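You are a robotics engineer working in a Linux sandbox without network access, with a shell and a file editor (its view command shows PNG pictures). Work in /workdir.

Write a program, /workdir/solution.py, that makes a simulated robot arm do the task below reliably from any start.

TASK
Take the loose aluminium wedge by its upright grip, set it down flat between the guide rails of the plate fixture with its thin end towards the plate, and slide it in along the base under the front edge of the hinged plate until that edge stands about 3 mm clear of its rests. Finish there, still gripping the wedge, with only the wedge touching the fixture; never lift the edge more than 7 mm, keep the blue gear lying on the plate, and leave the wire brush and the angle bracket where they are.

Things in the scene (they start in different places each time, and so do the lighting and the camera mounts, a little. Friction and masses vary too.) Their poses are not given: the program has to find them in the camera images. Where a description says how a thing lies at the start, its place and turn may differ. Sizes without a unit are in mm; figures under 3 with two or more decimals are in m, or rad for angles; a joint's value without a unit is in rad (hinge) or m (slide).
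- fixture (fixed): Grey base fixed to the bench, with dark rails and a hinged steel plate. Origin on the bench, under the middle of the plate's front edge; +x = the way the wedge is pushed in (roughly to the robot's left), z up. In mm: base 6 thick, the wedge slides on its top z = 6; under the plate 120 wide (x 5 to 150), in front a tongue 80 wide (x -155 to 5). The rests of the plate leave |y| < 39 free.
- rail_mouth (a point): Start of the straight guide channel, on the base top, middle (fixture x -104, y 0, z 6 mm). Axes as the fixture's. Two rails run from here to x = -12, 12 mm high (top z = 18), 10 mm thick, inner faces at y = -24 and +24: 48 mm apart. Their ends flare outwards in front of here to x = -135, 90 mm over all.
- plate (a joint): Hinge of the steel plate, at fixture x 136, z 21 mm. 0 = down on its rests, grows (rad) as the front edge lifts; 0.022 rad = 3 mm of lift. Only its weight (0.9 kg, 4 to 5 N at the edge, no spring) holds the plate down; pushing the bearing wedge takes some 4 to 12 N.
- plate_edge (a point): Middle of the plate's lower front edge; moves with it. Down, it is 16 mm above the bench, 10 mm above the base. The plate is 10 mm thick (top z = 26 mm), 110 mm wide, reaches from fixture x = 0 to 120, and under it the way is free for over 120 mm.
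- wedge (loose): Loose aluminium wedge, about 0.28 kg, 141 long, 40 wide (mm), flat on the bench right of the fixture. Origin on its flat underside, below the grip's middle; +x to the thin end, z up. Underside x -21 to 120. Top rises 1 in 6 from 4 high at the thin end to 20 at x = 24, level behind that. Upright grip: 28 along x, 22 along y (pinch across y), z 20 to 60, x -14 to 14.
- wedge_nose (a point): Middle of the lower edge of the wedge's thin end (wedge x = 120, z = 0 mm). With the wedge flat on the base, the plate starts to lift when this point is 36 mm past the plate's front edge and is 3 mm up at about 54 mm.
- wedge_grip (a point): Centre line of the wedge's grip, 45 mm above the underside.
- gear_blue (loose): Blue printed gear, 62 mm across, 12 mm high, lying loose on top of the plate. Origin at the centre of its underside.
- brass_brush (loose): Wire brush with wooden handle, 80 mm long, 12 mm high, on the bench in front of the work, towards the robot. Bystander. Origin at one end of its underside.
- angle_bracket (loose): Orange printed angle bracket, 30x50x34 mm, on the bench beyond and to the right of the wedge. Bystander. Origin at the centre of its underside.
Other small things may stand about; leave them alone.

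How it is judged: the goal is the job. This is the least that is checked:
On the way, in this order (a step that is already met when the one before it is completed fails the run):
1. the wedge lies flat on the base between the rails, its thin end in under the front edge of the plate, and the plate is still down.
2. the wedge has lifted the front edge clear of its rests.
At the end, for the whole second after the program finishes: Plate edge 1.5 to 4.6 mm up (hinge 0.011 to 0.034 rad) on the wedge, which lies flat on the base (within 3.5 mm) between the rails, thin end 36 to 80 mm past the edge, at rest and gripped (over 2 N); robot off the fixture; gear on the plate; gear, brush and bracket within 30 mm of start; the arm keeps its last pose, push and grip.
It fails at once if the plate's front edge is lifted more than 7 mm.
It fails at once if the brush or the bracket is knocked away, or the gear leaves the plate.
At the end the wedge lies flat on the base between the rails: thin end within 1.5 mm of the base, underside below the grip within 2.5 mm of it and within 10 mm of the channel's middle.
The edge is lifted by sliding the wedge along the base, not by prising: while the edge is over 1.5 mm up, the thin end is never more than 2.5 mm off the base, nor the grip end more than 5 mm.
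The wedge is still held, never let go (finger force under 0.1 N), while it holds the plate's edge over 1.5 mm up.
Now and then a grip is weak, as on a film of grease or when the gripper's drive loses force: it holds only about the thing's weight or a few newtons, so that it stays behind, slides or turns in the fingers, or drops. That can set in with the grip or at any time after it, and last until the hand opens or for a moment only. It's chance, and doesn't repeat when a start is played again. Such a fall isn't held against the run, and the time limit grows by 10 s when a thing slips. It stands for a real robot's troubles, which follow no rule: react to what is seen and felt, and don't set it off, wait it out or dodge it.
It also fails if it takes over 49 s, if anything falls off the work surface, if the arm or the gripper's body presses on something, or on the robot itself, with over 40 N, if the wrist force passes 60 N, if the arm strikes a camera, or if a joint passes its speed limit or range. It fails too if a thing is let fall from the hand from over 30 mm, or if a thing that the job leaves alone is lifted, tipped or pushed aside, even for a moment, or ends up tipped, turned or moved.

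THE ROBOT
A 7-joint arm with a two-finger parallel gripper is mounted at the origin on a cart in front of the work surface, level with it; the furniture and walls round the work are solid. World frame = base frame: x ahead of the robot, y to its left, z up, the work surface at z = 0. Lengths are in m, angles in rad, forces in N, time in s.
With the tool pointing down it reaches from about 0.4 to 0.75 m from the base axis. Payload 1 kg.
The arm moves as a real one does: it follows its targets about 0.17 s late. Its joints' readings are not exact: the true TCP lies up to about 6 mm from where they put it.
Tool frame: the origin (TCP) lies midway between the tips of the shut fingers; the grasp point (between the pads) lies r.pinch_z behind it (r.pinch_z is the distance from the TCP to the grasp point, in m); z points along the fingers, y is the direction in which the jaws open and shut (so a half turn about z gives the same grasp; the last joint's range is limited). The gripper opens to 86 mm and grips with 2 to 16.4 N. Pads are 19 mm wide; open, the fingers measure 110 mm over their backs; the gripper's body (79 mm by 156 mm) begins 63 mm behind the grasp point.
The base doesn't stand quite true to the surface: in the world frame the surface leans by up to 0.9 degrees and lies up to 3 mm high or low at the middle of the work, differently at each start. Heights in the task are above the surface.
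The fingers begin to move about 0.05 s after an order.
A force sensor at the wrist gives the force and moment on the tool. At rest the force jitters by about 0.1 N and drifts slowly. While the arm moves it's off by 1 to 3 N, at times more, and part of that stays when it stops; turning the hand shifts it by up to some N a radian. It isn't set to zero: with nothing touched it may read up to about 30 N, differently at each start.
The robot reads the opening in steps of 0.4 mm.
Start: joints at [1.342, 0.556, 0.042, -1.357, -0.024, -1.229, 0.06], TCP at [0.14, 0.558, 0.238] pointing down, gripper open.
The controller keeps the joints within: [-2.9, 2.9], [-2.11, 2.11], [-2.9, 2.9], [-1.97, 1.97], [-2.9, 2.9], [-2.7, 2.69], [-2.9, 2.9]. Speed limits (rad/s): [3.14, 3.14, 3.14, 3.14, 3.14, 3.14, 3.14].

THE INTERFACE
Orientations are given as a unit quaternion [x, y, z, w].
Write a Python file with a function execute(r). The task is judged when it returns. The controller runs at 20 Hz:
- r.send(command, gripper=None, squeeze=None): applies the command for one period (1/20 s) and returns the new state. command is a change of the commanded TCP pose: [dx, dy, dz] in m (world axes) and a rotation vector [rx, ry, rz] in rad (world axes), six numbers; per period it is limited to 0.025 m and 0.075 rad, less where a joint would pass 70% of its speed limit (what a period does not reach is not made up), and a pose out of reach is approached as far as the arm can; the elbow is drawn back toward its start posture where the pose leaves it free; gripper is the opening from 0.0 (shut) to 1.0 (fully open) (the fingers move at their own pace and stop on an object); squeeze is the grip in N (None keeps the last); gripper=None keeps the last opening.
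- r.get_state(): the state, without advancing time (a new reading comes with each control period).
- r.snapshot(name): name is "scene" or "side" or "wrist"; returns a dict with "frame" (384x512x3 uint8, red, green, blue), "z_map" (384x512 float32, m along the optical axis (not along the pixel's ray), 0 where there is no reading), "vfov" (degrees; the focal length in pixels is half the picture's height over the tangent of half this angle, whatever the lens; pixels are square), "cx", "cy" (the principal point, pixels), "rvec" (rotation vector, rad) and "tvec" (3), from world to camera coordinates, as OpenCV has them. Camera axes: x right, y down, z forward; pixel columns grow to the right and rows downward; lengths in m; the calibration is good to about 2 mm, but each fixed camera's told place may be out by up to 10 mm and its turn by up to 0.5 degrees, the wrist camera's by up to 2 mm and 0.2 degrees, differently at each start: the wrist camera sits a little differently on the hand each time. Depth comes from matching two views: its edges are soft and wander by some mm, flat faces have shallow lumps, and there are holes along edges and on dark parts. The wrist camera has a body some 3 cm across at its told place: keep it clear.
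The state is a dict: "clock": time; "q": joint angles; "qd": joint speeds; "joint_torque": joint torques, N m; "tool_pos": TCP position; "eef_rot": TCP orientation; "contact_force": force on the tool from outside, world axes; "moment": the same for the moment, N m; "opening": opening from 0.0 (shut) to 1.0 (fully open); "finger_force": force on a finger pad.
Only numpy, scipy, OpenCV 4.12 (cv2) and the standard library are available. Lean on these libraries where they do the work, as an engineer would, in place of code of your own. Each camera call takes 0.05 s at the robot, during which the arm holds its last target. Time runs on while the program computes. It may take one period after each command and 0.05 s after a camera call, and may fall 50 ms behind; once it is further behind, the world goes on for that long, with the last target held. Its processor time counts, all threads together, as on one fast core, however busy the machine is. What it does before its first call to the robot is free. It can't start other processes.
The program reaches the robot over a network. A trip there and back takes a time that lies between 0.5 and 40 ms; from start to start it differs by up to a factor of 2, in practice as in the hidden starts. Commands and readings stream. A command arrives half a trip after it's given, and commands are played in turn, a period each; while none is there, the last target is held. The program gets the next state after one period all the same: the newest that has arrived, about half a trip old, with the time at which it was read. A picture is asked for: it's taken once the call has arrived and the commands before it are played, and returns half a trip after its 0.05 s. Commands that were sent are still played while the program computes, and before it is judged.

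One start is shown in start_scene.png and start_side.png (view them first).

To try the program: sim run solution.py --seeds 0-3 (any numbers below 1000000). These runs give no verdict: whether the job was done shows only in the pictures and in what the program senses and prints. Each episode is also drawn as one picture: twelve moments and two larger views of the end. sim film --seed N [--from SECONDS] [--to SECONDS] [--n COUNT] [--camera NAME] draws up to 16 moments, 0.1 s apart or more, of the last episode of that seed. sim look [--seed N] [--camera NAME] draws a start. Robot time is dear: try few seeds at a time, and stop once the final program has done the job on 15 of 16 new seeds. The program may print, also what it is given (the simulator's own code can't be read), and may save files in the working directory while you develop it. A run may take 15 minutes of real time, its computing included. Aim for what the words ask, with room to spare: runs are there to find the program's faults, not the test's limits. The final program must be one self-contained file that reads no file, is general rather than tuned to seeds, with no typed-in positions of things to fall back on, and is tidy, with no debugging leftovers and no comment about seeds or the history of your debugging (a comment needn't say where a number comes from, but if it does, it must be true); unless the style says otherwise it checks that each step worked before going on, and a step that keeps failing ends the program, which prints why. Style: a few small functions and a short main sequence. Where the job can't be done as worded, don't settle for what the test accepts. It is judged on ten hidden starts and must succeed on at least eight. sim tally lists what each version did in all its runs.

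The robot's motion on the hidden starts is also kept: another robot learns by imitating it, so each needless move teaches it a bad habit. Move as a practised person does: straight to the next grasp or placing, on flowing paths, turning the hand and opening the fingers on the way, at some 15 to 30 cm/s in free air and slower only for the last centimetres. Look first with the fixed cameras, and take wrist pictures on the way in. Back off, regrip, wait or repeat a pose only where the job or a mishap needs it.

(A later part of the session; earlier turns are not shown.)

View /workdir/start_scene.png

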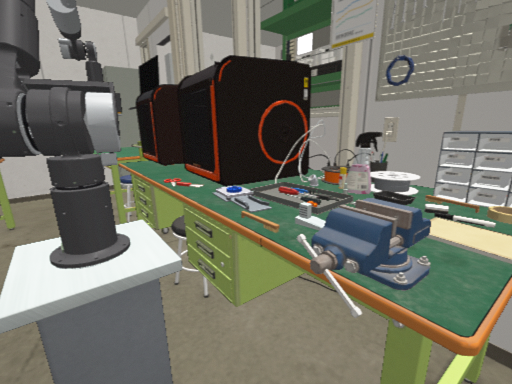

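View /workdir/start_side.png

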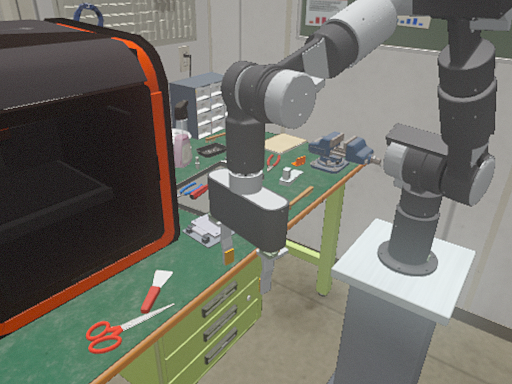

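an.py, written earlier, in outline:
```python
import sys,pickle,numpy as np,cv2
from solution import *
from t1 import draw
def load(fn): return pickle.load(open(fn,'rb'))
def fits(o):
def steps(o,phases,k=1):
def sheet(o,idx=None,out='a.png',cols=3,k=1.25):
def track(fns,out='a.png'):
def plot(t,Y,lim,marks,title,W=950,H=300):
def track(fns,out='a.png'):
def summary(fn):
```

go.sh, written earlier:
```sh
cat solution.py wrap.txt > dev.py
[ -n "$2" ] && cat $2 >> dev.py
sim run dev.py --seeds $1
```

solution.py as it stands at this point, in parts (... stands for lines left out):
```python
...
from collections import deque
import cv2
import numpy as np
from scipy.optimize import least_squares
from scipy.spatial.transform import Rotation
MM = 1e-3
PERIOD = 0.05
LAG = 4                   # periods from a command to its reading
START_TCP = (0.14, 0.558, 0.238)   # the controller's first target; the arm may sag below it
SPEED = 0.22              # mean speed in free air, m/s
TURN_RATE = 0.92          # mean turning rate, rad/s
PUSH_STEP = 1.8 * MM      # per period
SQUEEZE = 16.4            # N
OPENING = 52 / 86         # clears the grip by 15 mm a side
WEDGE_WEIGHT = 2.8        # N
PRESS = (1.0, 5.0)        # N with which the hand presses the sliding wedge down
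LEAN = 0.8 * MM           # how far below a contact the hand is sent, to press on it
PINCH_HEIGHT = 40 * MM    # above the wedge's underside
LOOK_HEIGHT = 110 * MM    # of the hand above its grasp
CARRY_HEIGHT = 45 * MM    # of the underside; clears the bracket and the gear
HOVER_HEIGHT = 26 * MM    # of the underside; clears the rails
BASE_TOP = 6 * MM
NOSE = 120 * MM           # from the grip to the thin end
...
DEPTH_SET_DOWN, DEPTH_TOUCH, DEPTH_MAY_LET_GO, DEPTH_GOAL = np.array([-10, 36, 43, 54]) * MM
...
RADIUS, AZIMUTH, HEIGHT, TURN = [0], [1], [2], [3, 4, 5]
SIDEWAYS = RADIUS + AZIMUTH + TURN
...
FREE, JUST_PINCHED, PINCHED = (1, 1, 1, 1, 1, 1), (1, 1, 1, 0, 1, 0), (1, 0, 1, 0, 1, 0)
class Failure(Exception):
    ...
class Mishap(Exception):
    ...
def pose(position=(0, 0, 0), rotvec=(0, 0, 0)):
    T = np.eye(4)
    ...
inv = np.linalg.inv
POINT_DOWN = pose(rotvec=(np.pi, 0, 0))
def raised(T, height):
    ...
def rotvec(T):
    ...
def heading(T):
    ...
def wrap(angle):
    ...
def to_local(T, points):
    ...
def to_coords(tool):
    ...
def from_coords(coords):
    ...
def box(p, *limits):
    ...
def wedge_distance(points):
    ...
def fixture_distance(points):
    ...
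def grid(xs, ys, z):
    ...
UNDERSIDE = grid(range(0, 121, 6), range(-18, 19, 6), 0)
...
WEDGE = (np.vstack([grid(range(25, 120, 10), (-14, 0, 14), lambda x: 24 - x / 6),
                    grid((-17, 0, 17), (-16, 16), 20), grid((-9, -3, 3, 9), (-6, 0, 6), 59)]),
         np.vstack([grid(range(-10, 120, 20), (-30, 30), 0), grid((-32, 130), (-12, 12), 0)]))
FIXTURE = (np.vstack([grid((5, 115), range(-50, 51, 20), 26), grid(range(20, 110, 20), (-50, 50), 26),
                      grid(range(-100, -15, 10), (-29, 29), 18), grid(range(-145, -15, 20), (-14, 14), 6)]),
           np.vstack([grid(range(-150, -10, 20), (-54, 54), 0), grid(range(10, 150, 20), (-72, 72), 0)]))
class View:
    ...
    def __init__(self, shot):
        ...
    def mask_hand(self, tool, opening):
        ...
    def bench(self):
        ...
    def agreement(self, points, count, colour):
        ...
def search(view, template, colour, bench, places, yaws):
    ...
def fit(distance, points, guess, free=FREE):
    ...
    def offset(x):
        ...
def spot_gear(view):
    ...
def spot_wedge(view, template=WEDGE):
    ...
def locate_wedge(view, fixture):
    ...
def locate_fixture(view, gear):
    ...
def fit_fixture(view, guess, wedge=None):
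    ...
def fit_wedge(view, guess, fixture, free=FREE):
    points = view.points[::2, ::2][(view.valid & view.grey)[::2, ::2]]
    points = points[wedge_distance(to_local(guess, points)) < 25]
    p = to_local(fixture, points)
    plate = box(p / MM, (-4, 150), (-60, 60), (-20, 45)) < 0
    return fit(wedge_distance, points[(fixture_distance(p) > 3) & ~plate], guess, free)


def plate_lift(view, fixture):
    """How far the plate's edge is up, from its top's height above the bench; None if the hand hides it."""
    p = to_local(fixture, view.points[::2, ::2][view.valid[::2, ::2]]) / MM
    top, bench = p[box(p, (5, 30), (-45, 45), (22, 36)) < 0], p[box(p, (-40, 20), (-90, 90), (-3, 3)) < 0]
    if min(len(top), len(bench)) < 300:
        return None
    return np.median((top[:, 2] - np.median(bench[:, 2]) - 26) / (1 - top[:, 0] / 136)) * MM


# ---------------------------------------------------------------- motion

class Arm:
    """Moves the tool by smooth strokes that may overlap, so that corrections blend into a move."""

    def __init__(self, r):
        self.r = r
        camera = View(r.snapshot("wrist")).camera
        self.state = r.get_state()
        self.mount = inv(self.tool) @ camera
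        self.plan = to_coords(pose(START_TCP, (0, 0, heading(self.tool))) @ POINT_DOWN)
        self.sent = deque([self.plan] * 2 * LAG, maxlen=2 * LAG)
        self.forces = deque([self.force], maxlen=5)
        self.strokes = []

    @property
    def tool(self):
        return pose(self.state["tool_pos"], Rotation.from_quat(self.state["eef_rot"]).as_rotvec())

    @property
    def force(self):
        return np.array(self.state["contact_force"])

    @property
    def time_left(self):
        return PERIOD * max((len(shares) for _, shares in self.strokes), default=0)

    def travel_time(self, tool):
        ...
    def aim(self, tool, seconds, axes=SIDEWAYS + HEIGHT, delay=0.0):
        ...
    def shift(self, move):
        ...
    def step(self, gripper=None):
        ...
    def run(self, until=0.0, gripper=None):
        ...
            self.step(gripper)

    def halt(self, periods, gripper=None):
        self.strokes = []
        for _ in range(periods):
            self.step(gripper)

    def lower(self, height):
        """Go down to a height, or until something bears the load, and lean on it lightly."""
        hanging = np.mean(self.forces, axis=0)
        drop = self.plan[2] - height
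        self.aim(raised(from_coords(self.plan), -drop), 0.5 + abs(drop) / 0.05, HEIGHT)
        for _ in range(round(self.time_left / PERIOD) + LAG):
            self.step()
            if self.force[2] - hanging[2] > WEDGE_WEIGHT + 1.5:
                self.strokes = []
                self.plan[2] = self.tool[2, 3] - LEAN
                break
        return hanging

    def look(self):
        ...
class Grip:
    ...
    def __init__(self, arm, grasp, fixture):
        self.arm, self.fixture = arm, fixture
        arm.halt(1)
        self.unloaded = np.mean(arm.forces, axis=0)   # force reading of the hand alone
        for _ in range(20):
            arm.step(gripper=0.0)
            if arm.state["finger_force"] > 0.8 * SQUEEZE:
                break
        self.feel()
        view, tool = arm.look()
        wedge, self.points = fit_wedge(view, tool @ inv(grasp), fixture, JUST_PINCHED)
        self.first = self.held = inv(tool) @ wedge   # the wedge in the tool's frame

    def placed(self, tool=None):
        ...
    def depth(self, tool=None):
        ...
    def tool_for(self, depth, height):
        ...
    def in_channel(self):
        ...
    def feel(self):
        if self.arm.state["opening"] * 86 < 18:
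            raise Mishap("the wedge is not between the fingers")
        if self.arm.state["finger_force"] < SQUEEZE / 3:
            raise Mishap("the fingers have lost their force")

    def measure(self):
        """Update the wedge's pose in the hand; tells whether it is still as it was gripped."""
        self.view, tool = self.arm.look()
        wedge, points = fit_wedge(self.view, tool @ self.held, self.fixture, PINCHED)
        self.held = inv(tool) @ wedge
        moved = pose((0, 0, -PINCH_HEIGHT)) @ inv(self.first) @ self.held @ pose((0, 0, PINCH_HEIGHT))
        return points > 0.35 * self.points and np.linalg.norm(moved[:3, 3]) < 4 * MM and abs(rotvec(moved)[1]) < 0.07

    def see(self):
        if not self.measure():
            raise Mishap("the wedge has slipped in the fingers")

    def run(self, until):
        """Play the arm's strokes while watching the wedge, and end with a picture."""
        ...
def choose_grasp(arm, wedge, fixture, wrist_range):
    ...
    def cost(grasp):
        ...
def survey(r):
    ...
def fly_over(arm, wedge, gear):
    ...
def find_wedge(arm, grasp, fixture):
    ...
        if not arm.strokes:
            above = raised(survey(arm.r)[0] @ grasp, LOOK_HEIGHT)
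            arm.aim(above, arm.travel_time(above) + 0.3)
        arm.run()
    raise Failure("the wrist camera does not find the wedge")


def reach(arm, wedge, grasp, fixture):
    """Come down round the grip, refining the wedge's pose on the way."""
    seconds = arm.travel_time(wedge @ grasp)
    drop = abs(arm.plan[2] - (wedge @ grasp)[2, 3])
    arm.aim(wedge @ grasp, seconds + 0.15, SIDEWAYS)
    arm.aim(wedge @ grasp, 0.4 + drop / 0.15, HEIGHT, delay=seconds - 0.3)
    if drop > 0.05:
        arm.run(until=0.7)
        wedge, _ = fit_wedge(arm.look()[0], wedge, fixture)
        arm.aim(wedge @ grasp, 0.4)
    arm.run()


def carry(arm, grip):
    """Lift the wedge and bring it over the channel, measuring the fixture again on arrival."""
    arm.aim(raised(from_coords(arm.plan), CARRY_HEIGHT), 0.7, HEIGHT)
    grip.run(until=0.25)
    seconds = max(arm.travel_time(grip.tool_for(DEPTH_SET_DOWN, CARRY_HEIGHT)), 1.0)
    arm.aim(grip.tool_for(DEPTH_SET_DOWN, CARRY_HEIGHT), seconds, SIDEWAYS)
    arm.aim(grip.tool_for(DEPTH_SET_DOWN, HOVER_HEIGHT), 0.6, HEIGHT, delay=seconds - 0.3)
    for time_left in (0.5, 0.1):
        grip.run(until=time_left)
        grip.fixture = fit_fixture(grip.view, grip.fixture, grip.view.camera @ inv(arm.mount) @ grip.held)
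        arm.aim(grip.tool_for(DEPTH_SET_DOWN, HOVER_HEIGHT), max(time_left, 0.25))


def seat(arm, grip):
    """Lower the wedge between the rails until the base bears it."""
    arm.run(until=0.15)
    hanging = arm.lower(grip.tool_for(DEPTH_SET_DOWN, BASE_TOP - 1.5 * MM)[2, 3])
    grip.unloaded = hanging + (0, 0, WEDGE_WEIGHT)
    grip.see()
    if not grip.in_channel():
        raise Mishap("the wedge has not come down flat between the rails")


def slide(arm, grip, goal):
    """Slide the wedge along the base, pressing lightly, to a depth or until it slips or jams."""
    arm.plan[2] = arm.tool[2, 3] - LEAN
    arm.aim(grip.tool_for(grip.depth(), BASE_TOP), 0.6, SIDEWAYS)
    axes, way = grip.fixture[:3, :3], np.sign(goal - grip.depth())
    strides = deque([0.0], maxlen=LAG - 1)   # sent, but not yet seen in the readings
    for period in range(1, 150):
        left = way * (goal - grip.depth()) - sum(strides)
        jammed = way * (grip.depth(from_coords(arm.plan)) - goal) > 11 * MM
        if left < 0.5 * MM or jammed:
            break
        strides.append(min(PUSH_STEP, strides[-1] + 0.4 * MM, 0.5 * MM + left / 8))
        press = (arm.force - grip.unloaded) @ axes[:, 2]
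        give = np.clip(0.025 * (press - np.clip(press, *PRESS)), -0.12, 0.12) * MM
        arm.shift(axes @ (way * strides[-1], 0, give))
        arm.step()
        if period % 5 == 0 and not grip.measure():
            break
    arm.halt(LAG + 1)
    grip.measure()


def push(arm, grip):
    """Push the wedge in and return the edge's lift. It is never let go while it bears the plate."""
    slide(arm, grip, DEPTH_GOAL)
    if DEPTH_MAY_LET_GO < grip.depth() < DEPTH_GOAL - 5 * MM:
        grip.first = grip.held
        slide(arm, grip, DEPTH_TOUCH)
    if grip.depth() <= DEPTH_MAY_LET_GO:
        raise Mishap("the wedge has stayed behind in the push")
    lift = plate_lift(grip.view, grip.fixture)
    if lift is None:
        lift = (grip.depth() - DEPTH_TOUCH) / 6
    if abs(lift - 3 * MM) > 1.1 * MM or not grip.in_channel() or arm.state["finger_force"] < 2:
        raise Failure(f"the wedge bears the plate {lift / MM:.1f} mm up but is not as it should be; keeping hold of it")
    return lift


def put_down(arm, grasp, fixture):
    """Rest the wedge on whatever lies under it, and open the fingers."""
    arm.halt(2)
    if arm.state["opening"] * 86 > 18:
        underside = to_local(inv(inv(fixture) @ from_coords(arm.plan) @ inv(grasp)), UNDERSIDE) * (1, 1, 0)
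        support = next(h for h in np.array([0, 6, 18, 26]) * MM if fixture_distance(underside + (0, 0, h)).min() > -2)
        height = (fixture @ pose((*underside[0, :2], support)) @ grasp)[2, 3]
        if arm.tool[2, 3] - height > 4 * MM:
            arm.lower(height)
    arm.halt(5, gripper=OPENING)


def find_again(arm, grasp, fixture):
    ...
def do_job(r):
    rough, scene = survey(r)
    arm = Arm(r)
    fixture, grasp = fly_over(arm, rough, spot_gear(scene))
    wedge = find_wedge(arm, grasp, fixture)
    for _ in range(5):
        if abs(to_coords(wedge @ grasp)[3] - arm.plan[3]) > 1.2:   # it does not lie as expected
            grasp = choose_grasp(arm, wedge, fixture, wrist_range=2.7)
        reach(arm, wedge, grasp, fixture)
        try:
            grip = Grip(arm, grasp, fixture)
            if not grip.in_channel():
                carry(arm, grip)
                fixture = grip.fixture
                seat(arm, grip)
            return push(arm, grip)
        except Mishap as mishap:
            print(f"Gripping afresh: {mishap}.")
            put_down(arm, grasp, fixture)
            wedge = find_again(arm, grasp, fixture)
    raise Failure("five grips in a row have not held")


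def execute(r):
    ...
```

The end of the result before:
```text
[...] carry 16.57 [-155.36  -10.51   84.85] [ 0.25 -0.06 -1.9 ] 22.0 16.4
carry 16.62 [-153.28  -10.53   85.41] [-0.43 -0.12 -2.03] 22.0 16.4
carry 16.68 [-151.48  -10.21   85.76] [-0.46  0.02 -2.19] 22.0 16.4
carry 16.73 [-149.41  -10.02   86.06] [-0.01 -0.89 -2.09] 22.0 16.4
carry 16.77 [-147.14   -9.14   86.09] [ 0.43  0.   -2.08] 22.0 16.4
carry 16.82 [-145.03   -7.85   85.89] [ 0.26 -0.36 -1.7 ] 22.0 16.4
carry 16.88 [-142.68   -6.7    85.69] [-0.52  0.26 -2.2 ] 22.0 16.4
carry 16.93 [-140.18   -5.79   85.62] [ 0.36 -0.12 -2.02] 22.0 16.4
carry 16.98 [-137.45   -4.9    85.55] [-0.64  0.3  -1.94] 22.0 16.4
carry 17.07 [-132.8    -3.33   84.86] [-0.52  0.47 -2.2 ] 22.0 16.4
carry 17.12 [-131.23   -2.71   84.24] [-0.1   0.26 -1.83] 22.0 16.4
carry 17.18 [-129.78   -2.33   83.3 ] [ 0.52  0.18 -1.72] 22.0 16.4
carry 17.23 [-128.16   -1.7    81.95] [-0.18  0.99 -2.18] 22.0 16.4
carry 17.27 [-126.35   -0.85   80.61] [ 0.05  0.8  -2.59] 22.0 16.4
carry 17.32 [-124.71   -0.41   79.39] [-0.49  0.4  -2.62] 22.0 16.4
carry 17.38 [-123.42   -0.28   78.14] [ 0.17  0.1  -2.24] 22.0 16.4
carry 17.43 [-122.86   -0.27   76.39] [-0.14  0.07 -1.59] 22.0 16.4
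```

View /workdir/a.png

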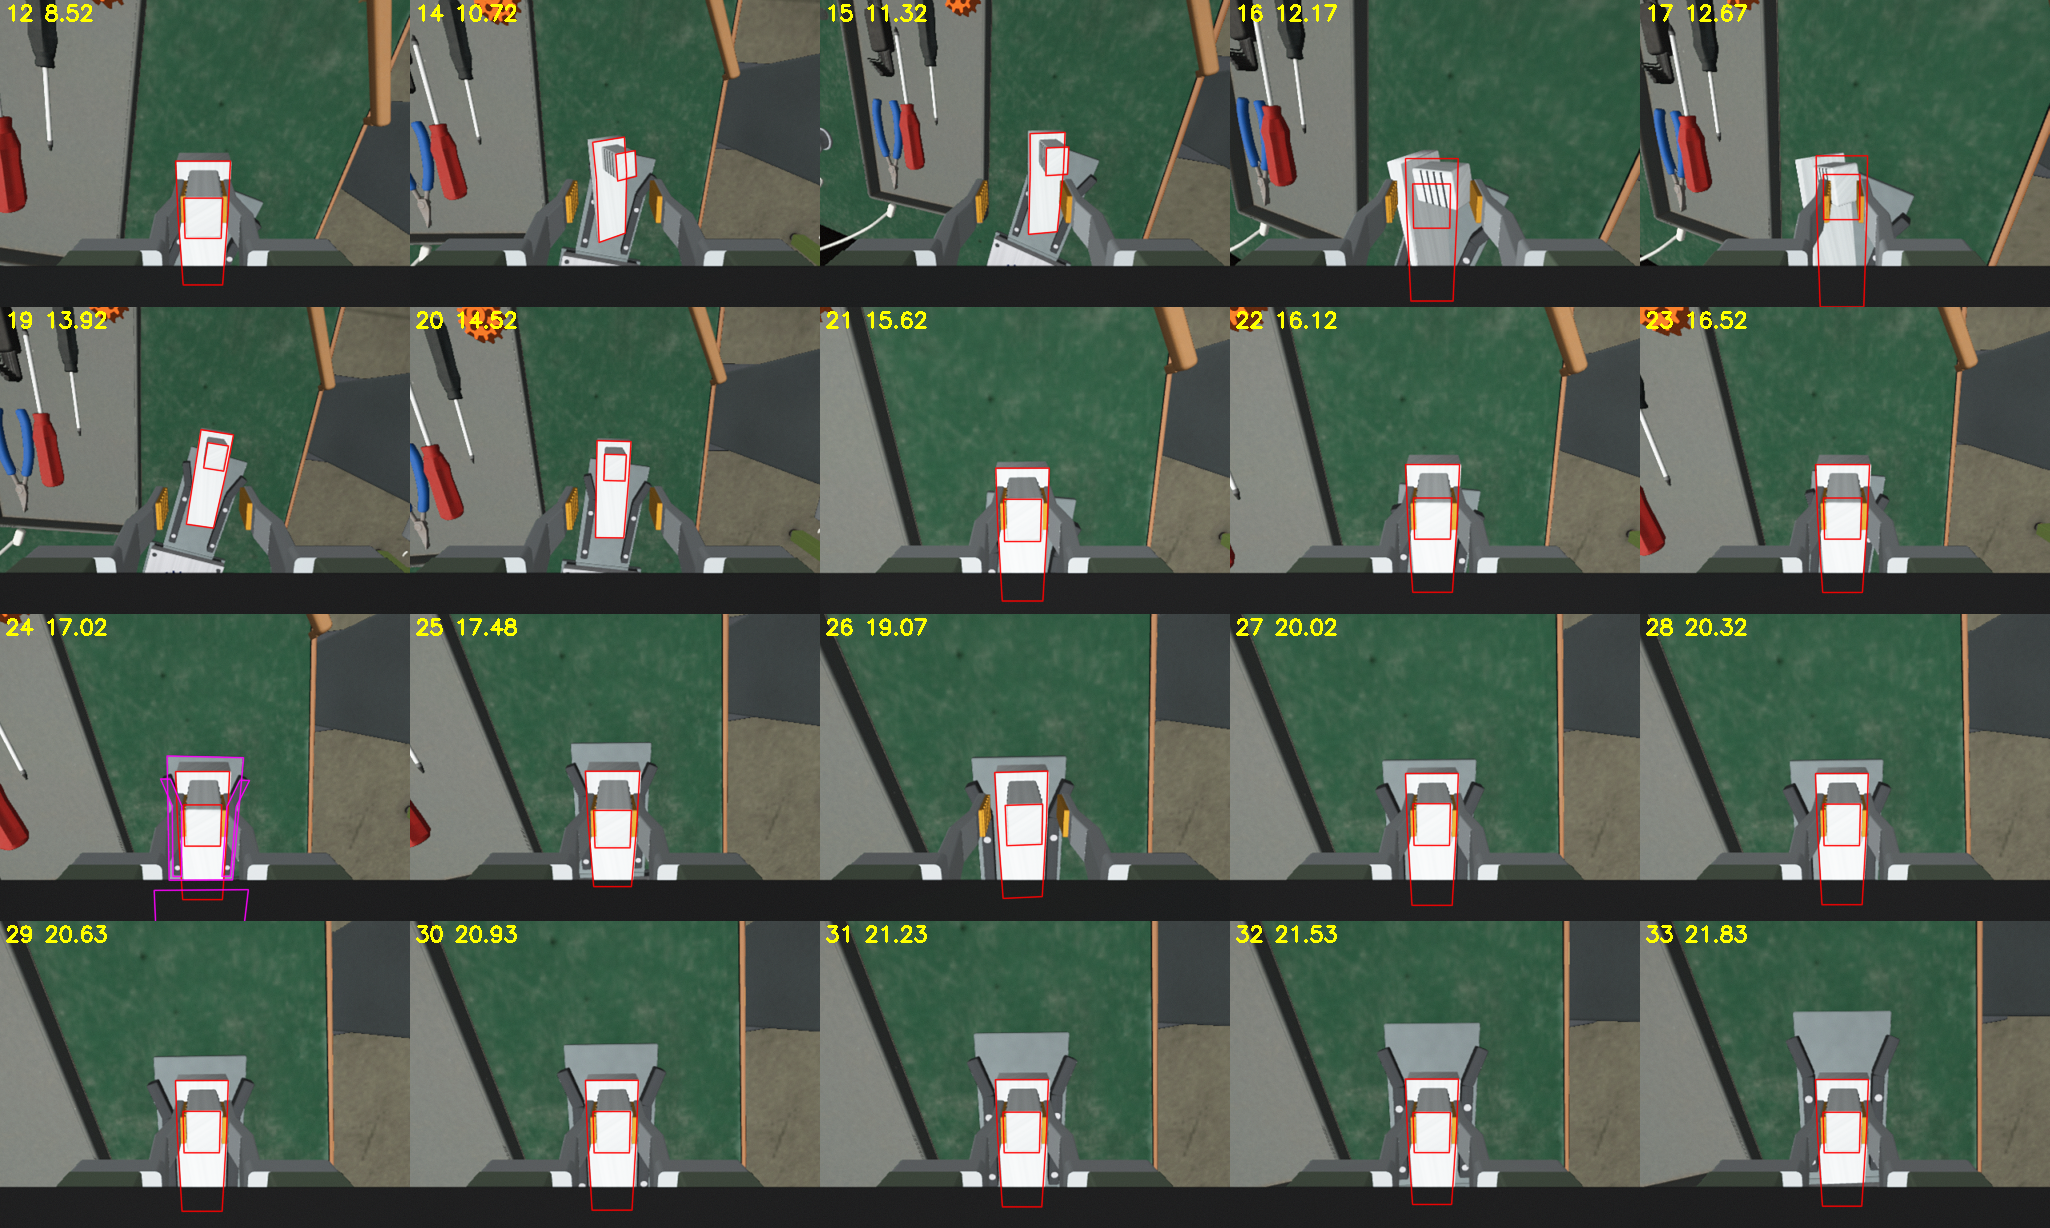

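```bash
cd /workdir; python3 - <<'E'
s=open('solution.py').read()
def rep(a,b):
    global s
    assert s.count(a)==1,a
    s=s.replace(a,b)
def between(a,b): return s[s.index(a):s.index(b)]
rep("OPENING = 52 / 86         # clears the grip by 15 mm a side","OPENING = 56 / 86         # clears the grip by 17 mm a side")
rep("LEAN = 0.8 * MM","LEAN = 0.7 * MM")
rep("self.plan[2] = self.tool[2, 3] - LEAN","self.plan[2] = self.sent[-LAG][2] - LEAN")
rep('''    @property
    def time_left(self):''','''    @property
    def on_grip(self):
        """Whether the fingers stand as far apart as the wedge's grip is wide."""
        return 18 < self.state["opening"] * 86 < 27

    @property
    def time_left(self):''')
rep('''    def lower(self, height):''','''    def settle(self):
        """Let the hand arrive. If it stays short, the controller has cut commands: go on from where it is."""
        for _ in range(2 * LAG):
            self.step()
            error = to_coords(self.tool) - self.plan
            if np.all(np.abs(error) < (0.005, 0.01, 0.005, 0.02, 0.02, 0.02)):
                return
        self.plan = to_coords(self.tool)
        self.sent.append(self.plan)

    def lower(self, height):''')
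rep('''        """Go down to a height, or until something bears the load, and lean on it lightly."""''','''        """Go down to a height, or until something bears the wedge. Returns the force reading in free air."""''')
rep('''        arm.halt(1)
''','')
rep('''            if arm.state["finger_force"] > 0.8 * SQUEEZE:
                break
        self.feel()
        view, tool = arm.look()
        wedge, self.points = fit_wedge(view, tool @ inv(grasp), fixture, JUST_PINCHED)
''','''            if arm.on_grip and arm.state["finger_force"] > 0.8 * SQUEEZE:
                break
        self.feel()
        self.view, tool = arm.look()
        wedge, self.points = fit_wedge(self.view, tool @ inv(grasp), fixture, JUST_PINCHED)
''')
rep('''   # the wedge in the tool's frame
''','''   # the wedge in the tool's frame
        self.plate_down = None                       # the plate's height reading before the wedge meets it
''')
rep('''        if self.arm.state["opening"] * 86 < 18:
            raise Mishap("the wedge is not between the fingers")''','''        if not self.arm.on_grip:
            raise Mishap("the fingers are not on the wedge's grip")''')
rep('''    def see(self):''','''    def refit_fixture(self):
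        """Correct the fixture's pose, in place, from the last picture."""
        wedge = self.view.camera @ inv(self.arm.mount) @ self.held
        self.fixture[:] = fit_fixture(self.view, self.fixture, wedge)

    def see(self):''')
rep('''        grip.fixture = fit_fixture(grip.view, grip.fixture, grip.view.camera @ inv(arm.mount) @ grip.held)
''','''        grip.refit_fixture()
''')
rep(between("def reach(","def carry("),'''def tool_on(wedge, grasp):
    """The tool pose for gripping. The hand follows a wedge's roll only a little; closing rights it."""
    roll = np.arcsin(wedge[2, 1])
    pinch = pose((0, 0, PINCH_HEIGHT))
    return wedge @ pinch @ pose(rotvec=(np.clip(roll, -0.12, 0.12) - roll, 0, 0)) @ inv(pinch) @ grasp


def reach(arm, wedge, grasp, fixture):
    """Come down round the grip, refining the wedge's pose on the way."""
    target = tool_on(wedge, grasp)
    seconds, drop = arm.travel_time(target), abs(arm.plan[2] - target[2, 3])
    arm.aim(target, seconds + 0.15, SIDEWAYS)
    arm.aim(target, 0.4 + drop / 0.15, HEIGHT, delay=seconds - 0.3)
    if drop > 0.05:
        arm.run(until=0.7)
        wedge, _ = fit_wedge(arm.look()[0], wedge, fixture)
        arm.aim(tool_on(wedge, grasp), 0.4)
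    free = np.mean(arm.forces, axis=0)
    while arm.strokes:
        arm.step()
        if np.linalg.norm(arm.force - free) > 12:
            arm.strokes = []
            arm.plan = arm.sent[-2 * LAG].copy()
            raise Mishap("the hand has met something on the way down")
    arm.settle()


''')
rep("BASE_TOP - 1.5 * MM","BASE_TOP - 2.5 * MM")
rep("    arm.plan[2] = arm.tool[2, 3] - LEAN\n","")
rep('''        if period % 5 == 0 and not grip.measure():
            break
''','''        plate_free = grip.depth() < DEPTH_TOUCH - 2 * MM
        if plate_free:
            grip.feel()
        if period % 5 == 0:
            if not grip.measure():
                break
            if plate_free:
                grip.plate_down = plate_height(grip.view, grip.fixture)
''')
rep('''    slide(arm, grip, DEPTH_GOAL)
''','''    grip.refit_fixture()
    slide(arm, grip, DEPTH_GOAL)
''')
rep('''    lift = plate_lift(grip.view, grip.fixture)
    if lift is None:
        lift = (grip.depth() - DEPTH_TOUCH) / 6
''','''    plate_up = plate_height(grip.view, grip.fixture)
    in_view = plate_up is not None and grip.plate_down is not None
    lift = plate_up - grip.plate_down if in_view else (grip.depth() - DEPTH_TOUCH) / 6
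''')
rep(between("def plate_lift","# ---------------------------------------------------------------- motion"),'''def plate_height(view, fixture):
    """The height of the plate's top at its front edge above the bench, or None if the hand hides it."""
    p = to_local(fixture, view.points[::2, ::2][view.valid[::2, ::2]]) / MM
    top, bench = p[box(p, (4, 18), (-45, 45), (22, 36)) < 0], p[box(p, (-40, 20), (-90, 90), (-3, 3)) < 0]
    return (np.median(top[:, 2]) - np.median(bench[:, 2])) * MM if min(len(top), len(bench)) > 300 else None


''')
rep('''    if arm.state["opening"] * 86 > 18:
        underside''','''    if arm.on_grip:
        underside''')
rep('''        reach(arm, wedge, grasp, fixture)
        try:
            grip = Grip(arm, grasp, fixture)
            if not grip.in_channel():
                carry(arm, grip)
                fixture = grip.fixture
                seat(arm, grip)
''','''        try:
            reach(arm, wedge, grasp, fixture)
            grip = Grip(arm, grasp, fixture)
            if grip.in_channel():
                arm.shift((0, 0, -LEAN))
            else:
                carry(arm, grip)
                seat(arm, grip)
''')
open('solution.py','w').write(s)
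w=open('wrap.txt').read()
w=w.replace("out, 0, guess, None)","out.copy(), 0, guess.copy(), None)")
open('wrap.txt','w').write(w)
E
mv d/run* d/old; bash go.sh 28 h1.txt; bash go.sh 26 h1.txt; bash go.sh 13 h2.txt
python3 -c "
from an import *
import glob
f=sorted(glob.glob('d/run*'))
for x in f: summary(x); fits(load(x))
track(f[:2])"
```

View /workdir/a.png

```text
seed 28: ran (20.24 s, 0.06 s of it while the program computed)
  peaks (forces smoothed over 0.04 s; joint_speed as a share of its limit): {'wrist_N': 18.48, 'joint_speed': 0.46}
  printed:
    weak at 8.4083 [-0.18174761 -0.04008827  0.0444079 ]
    Gripping afresh: the wedge has slipped in the fingers.
    Done: the plate's edge is 2.9 mm up.
    d/run_1799214285737.pkl
seed 28 drawn, picture: /workdir/pics/film_18_28.png
1 run
seed 26: ran (20.33 s)
  peaks (forces smoothed over 0.04 s; joint_speed as a share of its limit): {'wrist_N': 8.26, 'joint_speed': 0.38}
  printed:
    weak at 8.2083 [-0.18774929  0.00583476  0.04660799]
    Gripping afresh: the wedge has slipped in the fingers.
    Done: the plate's edge is 2.6 mm up.
    d/run_1799214313352.pkl
seed 26 drawn, picture: /workdir/pics/film_19_26.png
1 run
seed 13: ran (16.59 s, 0.05 s of it while the program computed)
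  peaks (forces smoothed over 0.04 s; joint_speed as a share of its limit): {'wrist_N': 9.6, 'joint_speed': 0.3}
  printed:
    weak at 11.175 [-0.10385521 -0.00300672  0.00550698]
    Gripping afresh: the wedge has stayed behind in the push.
    Done: the plate's edge is 2.9 mm up.
    d/run_1799214342704.pkl
seed 13 drawn, picture: /workdir/pics/film_20_13.png
1 run
285737.pkl T18.7 w0 [ 536.43 -245.  ] -164 F [499.59 199.68] 81 q4 -1.87 q7 1.96 end [-66.73  -0.8    5.68] [-0.   -0.12 -0.51] Fz [ 4.5   6.77 11.2 ] drift 0.91
f 3 2.8 [ 4.07 -2.96  1.11] [-0.19 -0.35 -0.38] 0
w 4 4.21 [-432.9  -108.12   -1.65] [ -0.22   0.18 114.88] 922
w 5 4.91 [-433.19 -107.79   -2.15] [ -0.15   0.33 115.52] 1249
w 6 6.01 [-433.58 -107.43   -2.27] [ -0.24   0.36 115.54] 1527
w 7 6.51 [-433.22 -104.84   11.34] [ -0.18   0.06 115.51] 1515
w 8 6.91 [-425.8  -107.61   39.63] [ -0.28   0.39 112.41] 1486
w 9 7.31 [-378.73 -106.86   43.52] [-0.66  0.44 97.5 ] 1490
w 10 7.71 [-307.5   -93.81   43.6 ] [-0.68  0.11 73.74] 1484
w 11 8.11 [-232.33  -68.61   43.94] [-0.58 -0.27 46.69] 1500
w 12 8.52 [-173.2   -38.31   44.02] [-1.35  4.37 21.86] 1552
w 14 10.72 [-150.6   -29.52   13.03] [-23.75  -3.39  16.29] 1334
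w 15 11.32 [-150.6   -29.95   13.33] [-23.8   -3.41  16.38] 1346
w 16 12.47 [-150.91  -21.76   13.29] [-5.87 -4.8  16.77] 1498
w 17 12.97 [-151.56  -14.19   24.72] [-4.94 -3.85 16.72] 1485
w 18 13.37 [-148.29  -18.34   54.62] [-5.07 -3.54 14.67] 1468
w 19 13.87 [-132.17   -8.84   60.2 ] [-2.09 -1.87  4.86] 1475
f 19 13.87 [ 0.44 -1.42  0.35] [-0.07 -0.13 -0.23] 0
w 20 14.32 [-128.94   -5.71   41.57] [-0.7  -0.22 -0.11] 1463
f 20 14.32 [ 0.42 -1.75  0.13] [-0.01 -0.04 -0.71] 0
w 21 15.53 [-130.06   -0.2     5.58] [-0.04 -0.15 -0.73] 1478
f 21 15.53 [ 0. -0. -0.] [0. 0. 0.] 0
w 22 15.82 [-129.89   -0.62    5.45] [-0.08 -0.06 -0.73] 1495
w 23 16.12 [-128.33   -0.86    5.43] [-0.15 -0.14 -0.78] 1477
w 24 16.43 [-118.8    -0.81    5.44] [-0.13 -0.04 -0.53] 1486
w 25 16.73 [-109.57   -0.57    5.48] [-0.1  -0.03 -0.51] 1484
w 26 17.02 [-100.48   -0.49    5.61] [-0.08 -0.08 -0.52] 1480
w 27 17.32 [-91.39  -0.49   5.64] [-0.07 -0.06 -0.52] 1479
w 28 17.62 [-82.68  -0.53   5.66] [-0.06  0.01 -0.51] 1493
w 29 17.93 [-76.47  -0.5    5.63] [-0.01 -0.16 -0.63] 1494
w 30 18.23 [-69.77  -0.58   5.65] [-0.   -0.21 -0.62] 1466
w 31 18.58 [-66.73  -0.8    5.68] [-0.   -0.12 -0.51] 1431
313352.pkl T18.9 w0 [ 459.04 -180.57] -69 F [473.55  92.63] 94 q4 -1.96 q7 1.69 end [-65.77  -1.6    5.63] [-0.29 -0.2  -0.1 ] Fz [4.09 5.29 7.72] drift 0.04
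f 3 2.85 [3.35 0.22 0.37] [-0.08 -0.2  -0.16] 0
w 4 3.71 [-271.55   33.27   -0.66] [   0.12   -0.02 -162.49] 1237
w 5 4.41 [-271.47   33.13   -0.66] [  -0.07    0.54 -162.28] 1741
w 6 5.51 [-271.21   33.83   -0.69] [  -0.14    0.43 -162.36] 4060
w 7 6.01 [-269.52   36.89   13.11] [   0.38    0.97 -162.33] 4045
w 8 6.41 [-272.73   34.96   42.37] [  -0.41    0.59 -160.42] 3953
w 9 6.81 [-260.04   27.72   45.23] [  -0.17    0.41 -148.61] 3957
w 10 7.21 [-243.36   22.1    45.53] [  -0.05    0.33 -129.32] 3984
w 11 7.61 [-222.16   15.63   45.79] [  -0.02    0.23 -104.79] 3962
w 12 8.01 [-198.34    9.61   46.1 ] [ -0.03   0.13 -77.8 ] 3985
w 13 8.41 [-177.96    8.69   43.62] [  3.65   7.94 -51.09] 603
w 15 10.92 [-172.79    2.01    4.87] [ -8.5  -10.28 -30.23] 1689
w 16 11.57 [-173.31    1.68    4.8 ] [ -8.29 -10.31 -30.58] 1629
w 17 12.67 [-173.8     1.51    4.65] [ -8.38 -10.52 -30.65] 4021
w 18 13.17 [-172.17    6.09   18.31] [ -7.73 -10.39 -30.71] 3943
w 19 13.57 [-169.01    1.55   46.65] [ -7.61  -8.94 -27.1 ] 3914
w 20 14.07 [-139.53   -0.97   52.44] [-3.41 -2.87 -9.4 ] 3950
f 20 14.07 [ 0.33 -0.08 -0.09] [ 0.02  0.07 -0.1 ] 0
w 21 14.52 [-128.68    1.6    35.48] [ 0.01 -0.21 -0.54] 3952
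f 21 14.52 [ 0.41  0.21 -0.09] [ 0.07  0.08 -0.08] 0
w 22 15.72 [-129.77   -0.28    5.52] [-0.02 -0.1  -0.11] 3990
f 22 15.72 [-0. -0.  0.] [0. 0. 0.] 0
w 23 16.02 [-129.83   -0.29    5.57] [-0.06 -0.07 -0.09] 4016
w 24 16.32 [-123.25   -1.97    5.47] [-0.3  -0.1  -0.01] 3958
w 25 16.62 [-114.23   -2.1     5.51] [-0.32 -0.05  0.03] 3664
w 26 16.93 [-105.02   -2.12    5.48] [-0.32 -0.17  0.01] 3380
w 27 17.23 [-95.98  -2.07   5.69] [-0.32  0.02  0.03] 3075
w 28 17.52 [-87.25  -2.14   5.6 ] [-0.31 -0.1  -0.01] 2830
w 29 17.82 [-81.1   -1.82   5.65] [-0.29 -0.1  -0.12] 2612
w 30 18.12 [-72.73  -1.71   5.65] [-0.28 -0.17 -0.1 ] 2363
w 31 18.43 [-67.7   -1.63   5.65] [-0.28 -0.13 -0.11] 2187
w 32 18.73 [-65.77  -1.6    5.63] [-0.29 -0.2  -0.1 ] 2134
342704.pkl T15.1 w0 [470.65 -47.25] -56 F [503.25 200.18] 85 q4 -1.89 q7 1.21 end [-66.43  -0.15   5.6 ] [-0.04 -0.14 -0.03] Fz [-5.08 -0.07  9.4 ] drift 0.03
f 3 2.51 [-2.61  1.25 -0.06] [0.09 0.21 0.21] 0
w 4 3.06 [-249.38    9.72    0.15] [  -0.22    0.35 -140.49] 1199
w 5 3.86 [-248.15    9.41   -0.27] [  -0.5     0.34 -141.09] 1848
w 6 4.96 [-249.3    10.92   -0.19] [  -0.38    0.27 -141.14] 3960
w 7 5.46 [-248.4    16.44   12.93] [   0.36    1.19 -141.2 ] 3980
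w 8 5.86 [-249.91   11.27   42.75] [  -0.39    0.45 -138.85] 3898
w 9 6.26 [-236.54    6.59   46.  ] [  -0.17    0.38 -125.72] 3904
w 10 6.67 [-220.29    3.92   45.83] [  -0.12    0.45 -104.61] 3889
w 11 7.07 [-199.66    1.09   45.68] [ -0.09   0.44 -78.66] 3911
w 12 7.47 [-177.32   -1.04   45.73] [ -0.01   0.51 -51.63] 3919
w 13 7.87 [-156.29   -2.48   45.67] [ -0.14   0.39 -27.15] 3914
w 14 8.32 [-139.11   -2.79   45.61] [-0.25  0.3  -7.14] 3927
f 14 8.32 [-0.12  0.32  0.14] [-0.01 -0.04  0.53] 0
w 15 8.77 [-129.92   -1.57   35.66] [-0.22  0.02  0.4 ] 3936
f 15 8.77 [-0.09 -0.05  0.28] [ 0.06 -0.1  -0.2 ] 0
w 16 9.97 [-130.34    0.2     5.5 ] [ 0.04 -0.18 -0.23] 3978
f 16 9.97 [-0.96 -0.39  0.25] [ 0.04 -0.09  0.06] 0
w 17 10.27 [-130.49    0.14    5.53] [ 0.03 -0.18 -0.24] 3952
w 18 10.57 [-122.67   -2.95    5.66] [-0.34 -0.17 -0.04] 3867
w 19 10.88 [-113.92   -3.29    5.65] [-0.35 -0.2   0.14] 3616
w 20 11.18 [-104.8    -3.29    5.61] [-0.35 -0.21  0.15] 3294
w 21 11.47 [-95.41  -1.59   5.47] [-0.13 -0.24  0.01] 3058
w 22 11.78 [-86.78   0.94   5.52] [ 0.17 -0.18  0.07] 2802
w 23 12.07 [-84.     0.8    5.51] [ 0.17 -0.18  0.02] 2598
w 24 12.38 [-84.05   0.3    5.5 ] [ 0.1  -0.16 -0.05] 2557
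w 25 12.78 [-83.97   0.62   5.46] [-0.05 -0.23  0.04] 3008
w 26 13.73 [-84.17   0.07   5.46] [ 0.15 -0.21  0.02] 2763
f 26 13.73 [0. 0. 0.] [0. 0. 0.] 0
w 27 14.03 [-85.64  -0.09   5.85] [ 0.07  0.02 -0.22] 2826
w 28 14.33 [-77.43   1.12   7.23] [-0.01  0.69 -0.02] 2538
w 29 14.63 [-68.45   0.28   5.89] [-0.03 -0.05 -0.  ] 2269
w 30 14.93 [-66.43  -0.15   5.6 ] [-0.04 -0.14 -0.03] 2202
```

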